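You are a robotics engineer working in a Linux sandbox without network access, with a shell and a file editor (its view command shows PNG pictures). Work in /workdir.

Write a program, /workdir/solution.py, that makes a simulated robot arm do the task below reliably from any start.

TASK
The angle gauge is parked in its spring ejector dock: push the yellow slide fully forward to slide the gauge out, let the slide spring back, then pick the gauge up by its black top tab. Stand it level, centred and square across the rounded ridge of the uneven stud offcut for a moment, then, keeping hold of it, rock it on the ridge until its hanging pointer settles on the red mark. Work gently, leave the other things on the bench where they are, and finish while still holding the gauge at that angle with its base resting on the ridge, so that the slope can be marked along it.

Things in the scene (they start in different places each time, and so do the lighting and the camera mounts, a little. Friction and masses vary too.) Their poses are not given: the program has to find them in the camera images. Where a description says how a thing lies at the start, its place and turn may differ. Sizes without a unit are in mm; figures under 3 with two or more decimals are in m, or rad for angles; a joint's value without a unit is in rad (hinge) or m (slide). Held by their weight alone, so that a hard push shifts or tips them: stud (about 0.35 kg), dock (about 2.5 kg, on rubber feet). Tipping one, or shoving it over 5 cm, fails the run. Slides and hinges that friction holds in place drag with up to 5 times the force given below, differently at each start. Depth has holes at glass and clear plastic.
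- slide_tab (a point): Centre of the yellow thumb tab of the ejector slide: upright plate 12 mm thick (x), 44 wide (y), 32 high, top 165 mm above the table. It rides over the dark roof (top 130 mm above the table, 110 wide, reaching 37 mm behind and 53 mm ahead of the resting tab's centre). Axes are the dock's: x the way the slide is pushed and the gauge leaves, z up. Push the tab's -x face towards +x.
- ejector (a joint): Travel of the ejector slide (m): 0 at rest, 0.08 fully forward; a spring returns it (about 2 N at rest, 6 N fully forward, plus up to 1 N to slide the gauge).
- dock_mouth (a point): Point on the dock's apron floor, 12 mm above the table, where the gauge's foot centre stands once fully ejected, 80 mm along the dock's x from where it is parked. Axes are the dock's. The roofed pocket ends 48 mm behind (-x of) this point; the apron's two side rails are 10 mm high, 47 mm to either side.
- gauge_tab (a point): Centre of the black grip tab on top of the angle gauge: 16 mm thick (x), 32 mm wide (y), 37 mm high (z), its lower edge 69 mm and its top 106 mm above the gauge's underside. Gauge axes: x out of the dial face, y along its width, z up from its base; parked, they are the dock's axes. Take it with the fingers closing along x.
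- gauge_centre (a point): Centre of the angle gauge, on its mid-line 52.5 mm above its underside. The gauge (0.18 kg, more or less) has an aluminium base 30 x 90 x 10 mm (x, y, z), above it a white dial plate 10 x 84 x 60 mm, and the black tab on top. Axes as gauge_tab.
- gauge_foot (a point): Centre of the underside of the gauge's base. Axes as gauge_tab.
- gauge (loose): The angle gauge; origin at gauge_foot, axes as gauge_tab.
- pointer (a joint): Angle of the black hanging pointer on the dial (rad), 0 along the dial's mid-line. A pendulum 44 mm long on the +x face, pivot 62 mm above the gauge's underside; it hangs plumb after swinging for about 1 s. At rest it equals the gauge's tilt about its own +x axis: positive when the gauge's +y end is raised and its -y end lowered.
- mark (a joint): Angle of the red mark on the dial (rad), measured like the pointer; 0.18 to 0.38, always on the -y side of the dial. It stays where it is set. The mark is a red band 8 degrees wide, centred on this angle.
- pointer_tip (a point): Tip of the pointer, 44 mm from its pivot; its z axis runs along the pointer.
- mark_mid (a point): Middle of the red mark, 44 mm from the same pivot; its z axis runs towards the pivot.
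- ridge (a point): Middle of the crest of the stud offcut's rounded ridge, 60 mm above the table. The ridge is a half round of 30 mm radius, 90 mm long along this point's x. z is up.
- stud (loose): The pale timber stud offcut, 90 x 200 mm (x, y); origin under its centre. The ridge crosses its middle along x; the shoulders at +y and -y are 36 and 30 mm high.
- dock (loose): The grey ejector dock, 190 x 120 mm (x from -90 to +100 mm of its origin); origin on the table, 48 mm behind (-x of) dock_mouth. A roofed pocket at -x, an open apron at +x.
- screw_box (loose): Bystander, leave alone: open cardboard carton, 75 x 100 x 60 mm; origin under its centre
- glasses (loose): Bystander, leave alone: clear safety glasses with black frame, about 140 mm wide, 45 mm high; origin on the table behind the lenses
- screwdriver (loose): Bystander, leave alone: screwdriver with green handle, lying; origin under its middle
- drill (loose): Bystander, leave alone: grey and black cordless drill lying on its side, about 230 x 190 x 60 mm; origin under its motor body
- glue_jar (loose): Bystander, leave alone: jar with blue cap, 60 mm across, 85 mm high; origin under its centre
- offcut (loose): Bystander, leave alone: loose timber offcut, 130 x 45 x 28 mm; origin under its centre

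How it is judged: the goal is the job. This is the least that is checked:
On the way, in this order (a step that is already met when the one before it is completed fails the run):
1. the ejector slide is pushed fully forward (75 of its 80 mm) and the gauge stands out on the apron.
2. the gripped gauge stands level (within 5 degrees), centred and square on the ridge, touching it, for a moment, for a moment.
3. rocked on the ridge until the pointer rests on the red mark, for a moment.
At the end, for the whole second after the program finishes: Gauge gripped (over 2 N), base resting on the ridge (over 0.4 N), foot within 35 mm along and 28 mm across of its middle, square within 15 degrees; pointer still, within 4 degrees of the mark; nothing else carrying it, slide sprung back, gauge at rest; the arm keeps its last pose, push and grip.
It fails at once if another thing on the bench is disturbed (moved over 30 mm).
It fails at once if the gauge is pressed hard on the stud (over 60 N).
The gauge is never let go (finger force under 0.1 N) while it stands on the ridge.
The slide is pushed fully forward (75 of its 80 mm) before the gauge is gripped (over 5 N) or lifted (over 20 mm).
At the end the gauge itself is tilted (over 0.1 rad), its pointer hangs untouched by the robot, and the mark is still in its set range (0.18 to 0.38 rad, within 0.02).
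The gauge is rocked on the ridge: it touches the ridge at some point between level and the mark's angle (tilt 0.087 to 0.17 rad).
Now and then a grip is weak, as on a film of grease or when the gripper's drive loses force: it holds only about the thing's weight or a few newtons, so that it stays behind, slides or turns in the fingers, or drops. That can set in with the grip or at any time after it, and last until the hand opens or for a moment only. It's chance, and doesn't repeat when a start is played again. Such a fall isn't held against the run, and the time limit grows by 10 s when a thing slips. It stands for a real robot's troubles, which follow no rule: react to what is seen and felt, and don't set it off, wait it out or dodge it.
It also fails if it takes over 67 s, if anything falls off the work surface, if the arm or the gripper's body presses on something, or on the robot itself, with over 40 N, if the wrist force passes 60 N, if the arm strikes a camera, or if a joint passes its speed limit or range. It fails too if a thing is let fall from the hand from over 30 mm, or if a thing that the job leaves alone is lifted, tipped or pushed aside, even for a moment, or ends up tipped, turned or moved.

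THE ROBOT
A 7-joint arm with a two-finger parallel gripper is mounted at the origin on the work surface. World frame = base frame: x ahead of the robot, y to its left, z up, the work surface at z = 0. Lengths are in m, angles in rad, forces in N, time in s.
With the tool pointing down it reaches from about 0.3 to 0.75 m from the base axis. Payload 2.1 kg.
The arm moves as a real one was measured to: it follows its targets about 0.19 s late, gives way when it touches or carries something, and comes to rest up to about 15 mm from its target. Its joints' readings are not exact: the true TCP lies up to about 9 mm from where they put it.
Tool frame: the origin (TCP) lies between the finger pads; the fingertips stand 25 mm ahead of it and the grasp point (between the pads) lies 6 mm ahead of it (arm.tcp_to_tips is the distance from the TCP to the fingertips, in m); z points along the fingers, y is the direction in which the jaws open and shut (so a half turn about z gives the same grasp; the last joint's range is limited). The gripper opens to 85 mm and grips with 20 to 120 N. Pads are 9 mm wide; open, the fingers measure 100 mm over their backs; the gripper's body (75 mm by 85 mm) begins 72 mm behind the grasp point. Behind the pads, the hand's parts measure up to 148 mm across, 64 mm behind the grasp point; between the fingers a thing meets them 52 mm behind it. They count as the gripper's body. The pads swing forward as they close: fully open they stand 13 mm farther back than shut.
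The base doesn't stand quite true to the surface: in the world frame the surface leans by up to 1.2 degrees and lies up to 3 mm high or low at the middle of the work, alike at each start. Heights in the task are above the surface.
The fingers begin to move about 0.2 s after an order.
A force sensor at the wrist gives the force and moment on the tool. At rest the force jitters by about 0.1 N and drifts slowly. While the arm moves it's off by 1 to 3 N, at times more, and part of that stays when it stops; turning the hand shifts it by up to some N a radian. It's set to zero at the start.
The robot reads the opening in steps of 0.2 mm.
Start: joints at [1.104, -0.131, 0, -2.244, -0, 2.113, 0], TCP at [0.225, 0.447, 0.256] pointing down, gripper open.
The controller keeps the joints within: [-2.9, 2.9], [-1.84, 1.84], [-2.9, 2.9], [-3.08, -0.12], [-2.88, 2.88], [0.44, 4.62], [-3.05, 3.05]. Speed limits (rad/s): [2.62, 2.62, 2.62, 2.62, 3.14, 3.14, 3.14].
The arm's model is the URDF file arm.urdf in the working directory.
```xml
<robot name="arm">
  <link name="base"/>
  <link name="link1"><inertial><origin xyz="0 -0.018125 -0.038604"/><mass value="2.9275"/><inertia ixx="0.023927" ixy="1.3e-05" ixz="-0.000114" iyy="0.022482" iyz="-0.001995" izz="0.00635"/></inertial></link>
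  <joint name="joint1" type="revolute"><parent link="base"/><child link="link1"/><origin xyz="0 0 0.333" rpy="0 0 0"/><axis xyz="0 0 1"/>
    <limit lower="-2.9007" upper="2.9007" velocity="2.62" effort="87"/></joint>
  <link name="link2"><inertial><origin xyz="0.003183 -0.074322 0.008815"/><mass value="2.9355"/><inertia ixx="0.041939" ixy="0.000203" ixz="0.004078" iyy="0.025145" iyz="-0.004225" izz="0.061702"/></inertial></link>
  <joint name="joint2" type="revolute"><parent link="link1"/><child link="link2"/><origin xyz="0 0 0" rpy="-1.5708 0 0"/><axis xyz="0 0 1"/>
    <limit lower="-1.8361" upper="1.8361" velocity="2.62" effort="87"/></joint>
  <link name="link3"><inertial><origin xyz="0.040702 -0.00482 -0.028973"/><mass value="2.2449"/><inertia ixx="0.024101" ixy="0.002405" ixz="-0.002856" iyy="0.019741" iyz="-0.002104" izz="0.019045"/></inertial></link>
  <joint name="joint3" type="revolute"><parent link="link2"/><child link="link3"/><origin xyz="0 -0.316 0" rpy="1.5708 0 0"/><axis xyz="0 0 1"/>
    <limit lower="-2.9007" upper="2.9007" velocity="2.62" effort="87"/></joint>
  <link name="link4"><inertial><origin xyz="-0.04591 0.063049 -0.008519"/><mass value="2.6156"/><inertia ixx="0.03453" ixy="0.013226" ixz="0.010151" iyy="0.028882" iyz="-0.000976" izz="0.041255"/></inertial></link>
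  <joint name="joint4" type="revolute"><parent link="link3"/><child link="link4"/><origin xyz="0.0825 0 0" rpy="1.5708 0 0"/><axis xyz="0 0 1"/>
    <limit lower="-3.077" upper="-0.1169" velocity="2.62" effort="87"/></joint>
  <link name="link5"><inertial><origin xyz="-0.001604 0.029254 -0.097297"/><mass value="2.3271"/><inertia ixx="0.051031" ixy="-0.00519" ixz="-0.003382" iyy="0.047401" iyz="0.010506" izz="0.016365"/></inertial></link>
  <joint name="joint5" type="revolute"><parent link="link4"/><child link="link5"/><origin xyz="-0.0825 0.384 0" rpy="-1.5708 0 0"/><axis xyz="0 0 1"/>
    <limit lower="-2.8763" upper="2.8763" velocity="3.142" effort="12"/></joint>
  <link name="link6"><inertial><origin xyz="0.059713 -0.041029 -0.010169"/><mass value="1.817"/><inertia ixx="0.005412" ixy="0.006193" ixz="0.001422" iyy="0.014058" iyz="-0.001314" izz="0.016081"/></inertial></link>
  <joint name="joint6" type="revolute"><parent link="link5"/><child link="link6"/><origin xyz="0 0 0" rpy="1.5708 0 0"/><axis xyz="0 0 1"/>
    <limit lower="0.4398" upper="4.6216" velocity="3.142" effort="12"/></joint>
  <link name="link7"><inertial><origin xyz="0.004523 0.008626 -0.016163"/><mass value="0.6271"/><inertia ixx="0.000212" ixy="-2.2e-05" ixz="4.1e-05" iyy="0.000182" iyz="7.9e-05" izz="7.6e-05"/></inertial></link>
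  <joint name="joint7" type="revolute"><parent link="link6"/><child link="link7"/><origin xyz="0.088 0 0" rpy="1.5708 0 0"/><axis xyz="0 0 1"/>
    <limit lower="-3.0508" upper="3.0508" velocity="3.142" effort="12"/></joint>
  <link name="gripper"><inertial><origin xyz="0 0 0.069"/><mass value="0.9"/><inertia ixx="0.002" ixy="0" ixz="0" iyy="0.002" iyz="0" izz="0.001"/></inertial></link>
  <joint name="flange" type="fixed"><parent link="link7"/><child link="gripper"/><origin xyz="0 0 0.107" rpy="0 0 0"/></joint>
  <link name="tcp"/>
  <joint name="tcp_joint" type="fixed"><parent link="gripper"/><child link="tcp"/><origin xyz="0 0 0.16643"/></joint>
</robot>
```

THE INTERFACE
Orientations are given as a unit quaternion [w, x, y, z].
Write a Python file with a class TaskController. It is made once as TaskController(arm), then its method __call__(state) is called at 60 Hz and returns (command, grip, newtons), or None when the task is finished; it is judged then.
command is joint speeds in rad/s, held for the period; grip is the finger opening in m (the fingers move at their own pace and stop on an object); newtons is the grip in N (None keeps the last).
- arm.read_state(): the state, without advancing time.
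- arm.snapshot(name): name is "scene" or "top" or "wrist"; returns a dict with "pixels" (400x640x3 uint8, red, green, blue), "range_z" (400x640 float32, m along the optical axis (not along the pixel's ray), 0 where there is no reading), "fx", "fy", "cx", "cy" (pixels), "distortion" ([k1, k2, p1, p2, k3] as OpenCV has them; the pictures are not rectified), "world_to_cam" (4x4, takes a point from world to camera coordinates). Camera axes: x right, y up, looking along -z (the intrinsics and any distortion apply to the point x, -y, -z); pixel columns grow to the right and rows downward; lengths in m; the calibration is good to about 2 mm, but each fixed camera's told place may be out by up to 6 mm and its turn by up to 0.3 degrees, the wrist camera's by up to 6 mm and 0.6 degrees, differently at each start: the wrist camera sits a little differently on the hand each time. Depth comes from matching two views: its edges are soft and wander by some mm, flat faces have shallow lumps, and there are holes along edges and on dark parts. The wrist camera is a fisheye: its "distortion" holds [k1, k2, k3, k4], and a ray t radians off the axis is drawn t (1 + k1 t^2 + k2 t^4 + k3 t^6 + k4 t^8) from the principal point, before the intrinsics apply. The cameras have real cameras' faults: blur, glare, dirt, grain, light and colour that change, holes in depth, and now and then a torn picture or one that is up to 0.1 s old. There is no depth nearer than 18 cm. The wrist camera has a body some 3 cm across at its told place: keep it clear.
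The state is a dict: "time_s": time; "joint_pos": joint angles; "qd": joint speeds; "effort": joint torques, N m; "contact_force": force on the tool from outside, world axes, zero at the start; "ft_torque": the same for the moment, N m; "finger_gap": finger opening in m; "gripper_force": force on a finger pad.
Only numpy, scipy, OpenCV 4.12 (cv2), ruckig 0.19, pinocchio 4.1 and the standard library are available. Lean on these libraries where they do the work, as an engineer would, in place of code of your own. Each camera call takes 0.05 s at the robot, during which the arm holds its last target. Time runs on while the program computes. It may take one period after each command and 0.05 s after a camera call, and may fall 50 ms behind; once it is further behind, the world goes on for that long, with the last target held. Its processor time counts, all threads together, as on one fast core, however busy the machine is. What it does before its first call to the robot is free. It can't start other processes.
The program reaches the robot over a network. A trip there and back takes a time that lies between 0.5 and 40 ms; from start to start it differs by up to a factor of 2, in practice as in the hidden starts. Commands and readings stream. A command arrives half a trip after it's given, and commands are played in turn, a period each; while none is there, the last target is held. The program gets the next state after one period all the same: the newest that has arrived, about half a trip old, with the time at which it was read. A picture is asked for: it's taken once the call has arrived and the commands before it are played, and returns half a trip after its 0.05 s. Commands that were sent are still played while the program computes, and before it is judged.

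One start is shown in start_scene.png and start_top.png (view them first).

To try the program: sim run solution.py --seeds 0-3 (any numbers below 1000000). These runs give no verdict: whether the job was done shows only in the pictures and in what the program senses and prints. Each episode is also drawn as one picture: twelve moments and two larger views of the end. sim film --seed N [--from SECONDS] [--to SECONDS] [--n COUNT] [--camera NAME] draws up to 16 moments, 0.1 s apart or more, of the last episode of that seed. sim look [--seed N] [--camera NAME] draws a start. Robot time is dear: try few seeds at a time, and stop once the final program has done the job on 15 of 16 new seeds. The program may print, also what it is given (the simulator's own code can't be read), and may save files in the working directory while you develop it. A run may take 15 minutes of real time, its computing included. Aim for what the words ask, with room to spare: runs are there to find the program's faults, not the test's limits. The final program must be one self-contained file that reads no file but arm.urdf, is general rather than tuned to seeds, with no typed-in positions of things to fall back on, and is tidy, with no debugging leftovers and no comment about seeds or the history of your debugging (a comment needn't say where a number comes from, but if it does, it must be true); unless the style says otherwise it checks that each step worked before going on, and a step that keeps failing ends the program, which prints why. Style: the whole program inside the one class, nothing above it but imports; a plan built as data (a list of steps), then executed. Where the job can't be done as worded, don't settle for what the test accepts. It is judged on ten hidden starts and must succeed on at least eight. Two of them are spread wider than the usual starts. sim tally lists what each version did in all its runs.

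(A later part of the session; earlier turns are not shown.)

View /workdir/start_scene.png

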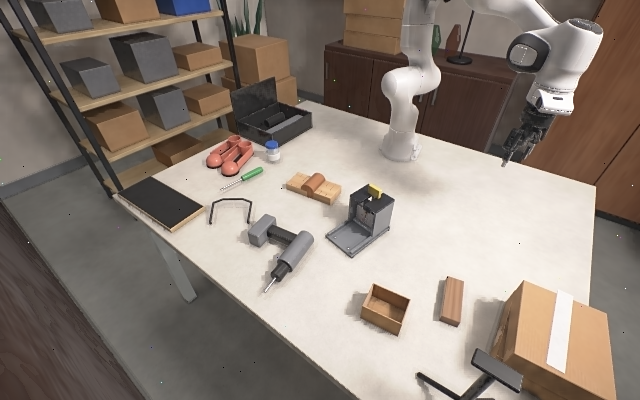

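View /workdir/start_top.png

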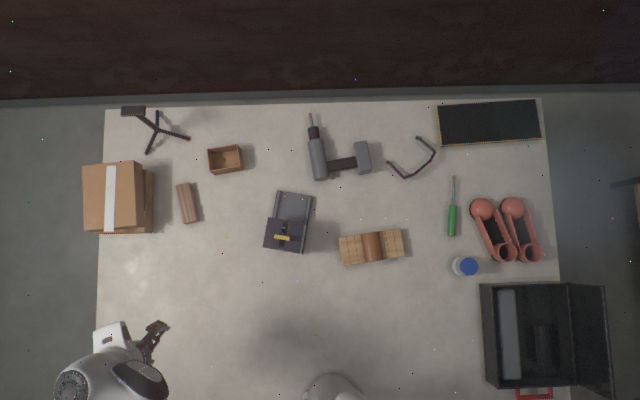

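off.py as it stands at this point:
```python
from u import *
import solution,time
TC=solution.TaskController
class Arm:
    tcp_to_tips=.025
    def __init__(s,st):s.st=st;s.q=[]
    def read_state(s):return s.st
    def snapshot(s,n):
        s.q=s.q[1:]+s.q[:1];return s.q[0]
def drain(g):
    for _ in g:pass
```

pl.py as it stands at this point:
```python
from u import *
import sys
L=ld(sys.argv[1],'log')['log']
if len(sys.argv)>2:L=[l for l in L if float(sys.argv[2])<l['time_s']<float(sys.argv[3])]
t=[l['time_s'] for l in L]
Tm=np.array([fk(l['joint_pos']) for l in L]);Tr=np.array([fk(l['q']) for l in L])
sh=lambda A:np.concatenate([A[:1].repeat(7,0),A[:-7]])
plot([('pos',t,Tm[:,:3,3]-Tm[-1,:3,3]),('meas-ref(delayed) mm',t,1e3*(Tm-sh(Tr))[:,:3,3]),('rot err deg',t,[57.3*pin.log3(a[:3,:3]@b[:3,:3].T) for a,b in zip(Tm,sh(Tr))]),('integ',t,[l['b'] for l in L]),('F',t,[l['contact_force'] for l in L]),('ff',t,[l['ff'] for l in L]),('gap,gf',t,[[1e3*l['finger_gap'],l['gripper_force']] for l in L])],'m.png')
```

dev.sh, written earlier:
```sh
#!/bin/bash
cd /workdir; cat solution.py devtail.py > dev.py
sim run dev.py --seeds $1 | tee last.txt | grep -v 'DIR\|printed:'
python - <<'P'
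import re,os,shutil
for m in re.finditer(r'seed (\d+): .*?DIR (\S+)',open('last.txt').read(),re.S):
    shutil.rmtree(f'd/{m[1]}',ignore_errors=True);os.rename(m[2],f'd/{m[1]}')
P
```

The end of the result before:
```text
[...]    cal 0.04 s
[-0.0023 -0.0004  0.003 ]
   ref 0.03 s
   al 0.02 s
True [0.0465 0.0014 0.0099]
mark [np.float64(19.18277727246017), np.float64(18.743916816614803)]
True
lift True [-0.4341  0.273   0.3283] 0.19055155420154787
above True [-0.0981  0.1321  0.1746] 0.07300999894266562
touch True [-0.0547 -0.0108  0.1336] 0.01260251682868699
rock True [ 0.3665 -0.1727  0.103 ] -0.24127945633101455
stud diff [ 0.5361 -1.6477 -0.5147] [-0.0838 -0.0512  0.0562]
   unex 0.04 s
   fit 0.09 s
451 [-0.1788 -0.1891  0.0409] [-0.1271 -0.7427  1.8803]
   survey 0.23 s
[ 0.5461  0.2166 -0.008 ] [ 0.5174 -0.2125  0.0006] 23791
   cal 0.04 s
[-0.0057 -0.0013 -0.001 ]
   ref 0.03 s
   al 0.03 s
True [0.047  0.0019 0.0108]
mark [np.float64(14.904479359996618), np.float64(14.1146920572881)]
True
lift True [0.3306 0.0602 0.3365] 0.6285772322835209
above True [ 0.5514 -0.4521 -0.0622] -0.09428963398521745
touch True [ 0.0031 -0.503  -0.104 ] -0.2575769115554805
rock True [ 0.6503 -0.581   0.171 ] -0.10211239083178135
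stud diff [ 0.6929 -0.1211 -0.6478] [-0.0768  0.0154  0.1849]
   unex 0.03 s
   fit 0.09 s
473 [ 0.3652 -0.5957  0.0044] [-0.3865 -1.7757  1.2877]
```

```bash
cd /workdir; ./dev.sh 6-9
```

```text
seed 6: ran (34.29 s, 0.23 s of it while the program computed)
  peaks (forces smoothed over 0.04 s; joint_speed as a share of its limit): {'wrist_N': 10.51, 'joint_speed': 0.54}
      9.9 s  slide stopped at 83.1 mm
     14.7 s  mark read as [21.7 21.2] degrees
     27.6 s  tilt -0.1 degrees, 3.6 N on the ridge
     32.4 s  tilt 21.7 degrees, 2.8 N on the ridge
     32.7 s  done: holding the gauge on the ridge with its pointer on the mark
seed 7: ran (32.36 s, 0.29 s of it while the program computed)
  peaks (forces smoothed over 0.04 s; joint_speed as a share of its limit): {'wrist_N': 9.06, 'joint_speed': 0.36}
     10.1 s  slide stopped at 82.7 mm
     14.8 s  mark read as [14.7 14.6] degrees
     26.5 s  tilt 0.0 degrees, 3.3 N on the ridge
     30.5 s  tilt 14.7 degrees, 2.8 N on the ridge
     30.8 s  done: holding the gauge on the ridge with its pointer on the mark
seed 8: ran (32.15 s, 0.29 s of it while the program computed)
  peaks (forces smoothed over 0.04 s; joint_speed as a share of its limit): {'wrist_N': 9.93, 'joint_speed': 0.38}
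      9.6 s  slide stopped at 84.0 mm
     14.3 s  mark read as [16.2 16.1] degrees
     26.1 s  tilt 0.0 degrees, 2.8 N on the ridge
     30.2 s  tilt 16.4 degrees, 2.8 N on the ridge
     30.6 s  done: holding the gauge on the ridge with its pointer on the mark
seed 9: ran (39.93 s, 0.28 s of it while the program computed)
  peaks (forces smoothed over 0.04 s; joint_speed as a share of its limit): {'wrist_N': 9.93, 'joint_speed': 0.34}
     10.5 s  slide stopped at 83.8 mm
     16.8 s  'read the mark' failed: no two views of the mark agree: [20.4 17.8 15.9] degrees
     21.9 s  mark read as [20.3 16.9 15.8] degrees
     33.8 s  tilt -0.1 degrees, 2.1 N on the ridge
     38.0 s  tilt 16.4 degrees, 2.4 N on the ridge
     38.4 s  done: holding the gauge on the ridge with its pointer on the mark
seed 6 drawn, picture: /workdir/pics/film_10_6.png
seed 7 drawn, picture: /workdir/pics/film_10_7.png
seed 8 drawn, picture: /workdir/pics/film_10_8.png
seed 9 drawn, picture: /workdir/pics/film_10_9.png
4 run
```

```bash
cd /workdir; cat >> off.py <<'E'
def load(sd):
    L=ld(sd,'log');c=TC(Arm(L['log'][0]));c.lens=L['lens'];c.clutter=L['clutter']
    grid=np.dstack(np.meshgrid(np.arange(640.0),np.arange(400.0))).reshape(-1,1,2)
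    c.rays['wrist']=np.dstack([cv2.fisheye.undistortPoints(grid,*c.lens).reshape(400,640,2)*[1,-1],-np.ones((400,640))])
    return c,[pickle.load(open(f,'rb')) for f in sorted(glob.glob(f'd/{sd}/[0-9]*.pkl'))]
def use(c,h):
    for n in('gauge','dock','stud','held','mount','mark'):setattr(c,n,h[n])
    return c.Shot(h['image'].astype(np.float32),h['depth'],c.rays['wrist'],h['camera'],h['hand'])
def overlay(c,sh,G,h=50,K=4):
    v=np.linalg.inv(sh.camera)@G;E=c.gauge_samples[0];E=E[c._in_sight(E,np.linalg.inv(v)[:3,3],c.GAUGE)];uv=c._pixels(v,E);m=np.rint(uv.mean(0)).astype(int).clip(h,400-h+np.array([240,0]))
    im=zoom(sh.image[m[1]-h:m[1]+h,m[0]-h:m[0]+h,::-1].clip(0),K)
    for p in uv:cv2.circle(im,tuple(((p-m+h+.5)*K).astype(int)),1,(0,255,0),-1)
    return im
E
cat > t5.py <<'E'
from off import *
import sys
c,S=load(sys.argv[1]);cols=[]
for h in [h for h in S if h['by']=='_read_mark'][:4]:
    sh=use(c,h);G,g=c._align(sh,c.gauge,(5,5,5),(.01,.01,.01));d=np.linalg.inv(c.gauge)@G;print(g,d[:3,3]*1e3,pin.log3(d[:3,:3])*57.3,c._mark_angle(sh))
    cols.append(np.vstack([overlay(c,sh,G),zoom(c._rectify(sh,G,.0055,np.arange(-.04,.04,.0002),np.arange(.08,0,-.0002)[:,None])[:400,:400,::-1],1),cv2.resize(zoom(sh.image[...,::-1].clip(0),1),(400,250))]))
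cv2.imwrite('m.png',np.hstack(cols))
E
python t5.py 9
```

View /workdir/m.png

```text
True [-0.9539  2.6834  2.871 ] [-0.388  -0.7577  0.2416] 0.35691528363364233
True [-2.6892  3.552   0.0381] [-0.0738  0.4452 -0.1367] 0.3101049583621044
True [-1.2584  3.7806 -0.6849] [ 0.4291  0.066  -0.267 ] 0.2777828789333449
True [-0.475   2.305   3.6267] [-0.4889 -0.6908  0.3171] 0.35257959084437474
```

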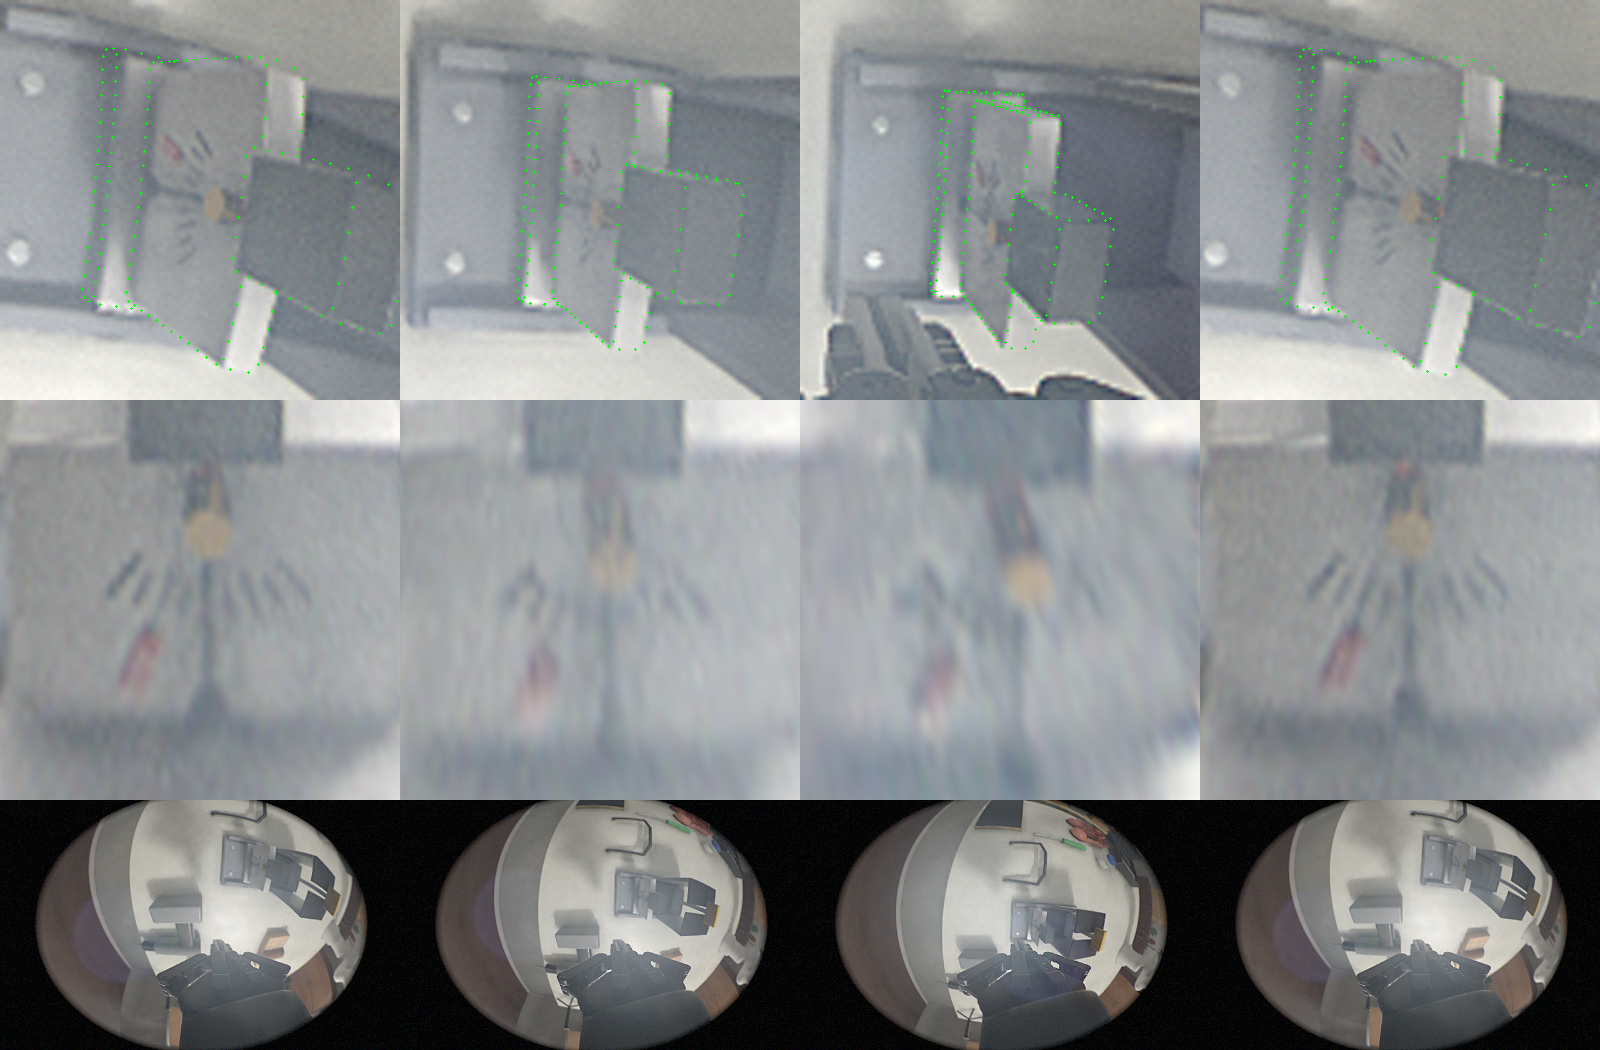

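```bash
cd /workdir; cat > t6.py <<'E'
from off import *
import sys
def meas(c,sh):
    G,g=c._align(sh,c.gauge,(5,5,5),(.01,.01,.01));eye=(np.linalg.inv(G)@sh.camera)[:3,3]
    across=np.arange(-.007,.007,.0002)
    rod=np.log(8+c._rectify(sh,G,c.POINTER_X,across,np.arange(.024,.05,.0005)[:,None])).mean((0,2));mid=c._peak_centre(across,np.median(rod)-rod)
    y=np.arange(-.028,.002,.00025);z=np.arange(.002,.045,.0005)[:,None]
    im=c._rectify(sh,G,.0055,y,z);red=im@[1,-.5,-.5];red-=np.median(red);b=cv2.GaussianBlur(red,(0,0),4);i,j=np.unravel_index(b.argmax(),b.shape)
    w=np.maximum(b-.3*b.max(),0)*(abs(y-y[j])<.009)*(abs(z-z[i])<.016);ym,zm=(w*y).sum()/w.sum()-mid,(w*z).sum()/w.sum()
    y2=np.arange(-.01,.01,.00025);z2=np.arange(.045,.075,.00025)[:,None];im=c._rectify(sh,G,.012,y2,z2);go=cv2.GaussianBlur(im@[.5,.5,-1],(0,0),6);go-=np.median(go);w=np.maximum(go-.6*go.max(),0)
    print('  eye',eye.round(3),'tan %.2f mid %.1f y %.1f z %.1f r %.1f polar %.1f lateral %.1f  peak %.0f noise %.1f hub %.1f %.1f'%((eye[2]-.025)/(eye[0]-.005),mid*1e3,ym*1e3,zm*1e3,np.hypot(ym,.062-zm)*1e3,np.degrees(np.arctan2(-ym,.062-zm)),np.degrees(np.arcsin(-ym/.039)),b.max(),1.48*np.median(abs(b)),(w*y2).sum()/w.sum()*1e3,(w*z2).sum()/w.sum()*1e3))
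for sd in sys.argv[1:]:
    c,S=load(sd);print(sd,S[3]['dock'][:3,3])
    for h in [h for h in S if h['by']=='_read_mark']:meas(c,use(c,h))
E
python t6.py 6 7 8 9; python pl.py 8
```

View /workdir/m.png

```text
6 [0.6388 0.1124 0.0057]
  eye [ 0.116 -0.01   0.19 ] tan 1.48 mid 1.3 y -13.8 z 27.2 r 37.4 polar 21.6 lateral 20.7  peak 23 noise 1.8 hub 1.5 64.3
  eye [ 0.141 -0.004  0.228] tan 1.49 mid 0.0 y -14.5 z 25.2 r 39.6 polar 21.5 lateral 21.8  peak 32 noise 2.7 hub 0.4 63.0
7 [ 0.5602 -0.0968  0.0084]
  eye [ 0.122 -0.009  0.191] tan 1.42 mid -0.1 y -10.2 z 24.1 r 39.3 polar 15.1 lateral 15.2  peak 53 noise 1.7 hub 0.3 63.9
  eye [ 0.142 -0.002  0.225] tan 1.46 mid -0.1 y -10.0 z 24.2 r 39.1 polar 14.8 lateral 14.9  peak 48 noise 1.7 hub 0.4 64.1
8 [0.5448 0.1344 0.0027]
  eye [ 0.119 -0.007  0.188] tan 1.43 mid 1.0 y -10.2 z 27.5 r 35.9 polar 16.4 lateral 15.1  peak 25 noise 2.8 hub 1.2 64.6
  eye [ 0.138 -0.003  0.219] tan 1.46 mid 1.2 y -10.3 z 26.9 r 36.6 polar 16.3 lateral 15.2  peak 32 noise 3.1 hub 1.2 63.8
9 [ 0.6666 -0.0915  0.0095]
  eye [ 0.094 -0.005  0.206] tan 2.04 mid 1.1 y -12.7 z 27.4 r 36.8 polar 20.2 lateral 19.0  peak 17 noise 3.0 hub 1.1 64.7
  eye [ 0.086 -0.023  0.25 ] tan 2.79 mid 0.0 y -13.0 z 21.7 r 42.3 polar 17.9 lateral 19.4  peak 16 noise 4.1 hub 0.5 63.0
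  eye [ 0.082 -0.06   0.272] tan 3.21 mid -0.7 y -11.2 z 21.8 r 41.7 polar 15.5 lateral 16.6  peak 16 noise 3.7 hub 0.1 63.2
  eye [ 0.093 -0.005  0.205] tan 2.06 mid 1.2 y -12.4 z 27.5 r 36.7 polar 19.8 lateral 18.6  peak 16 noise 2.9 hub 1.5 64.9
  eye [ 0.087 -0.022  0.252] tan 2.76 mid -0.3 y -12.4 z 21.4 r 42.5 polar 17.0 lateral 18.6  peak 18 noise 3.6 hub 0.1 63.4
  eye [ 0.082 -0.06   0.271] tan 3.21 mid -0.5 y -11.2 z 21.7 r 41.8 polar 15.6 lateral 16.8  peak 18 noise 3.9 hub 0.4 63.3
```

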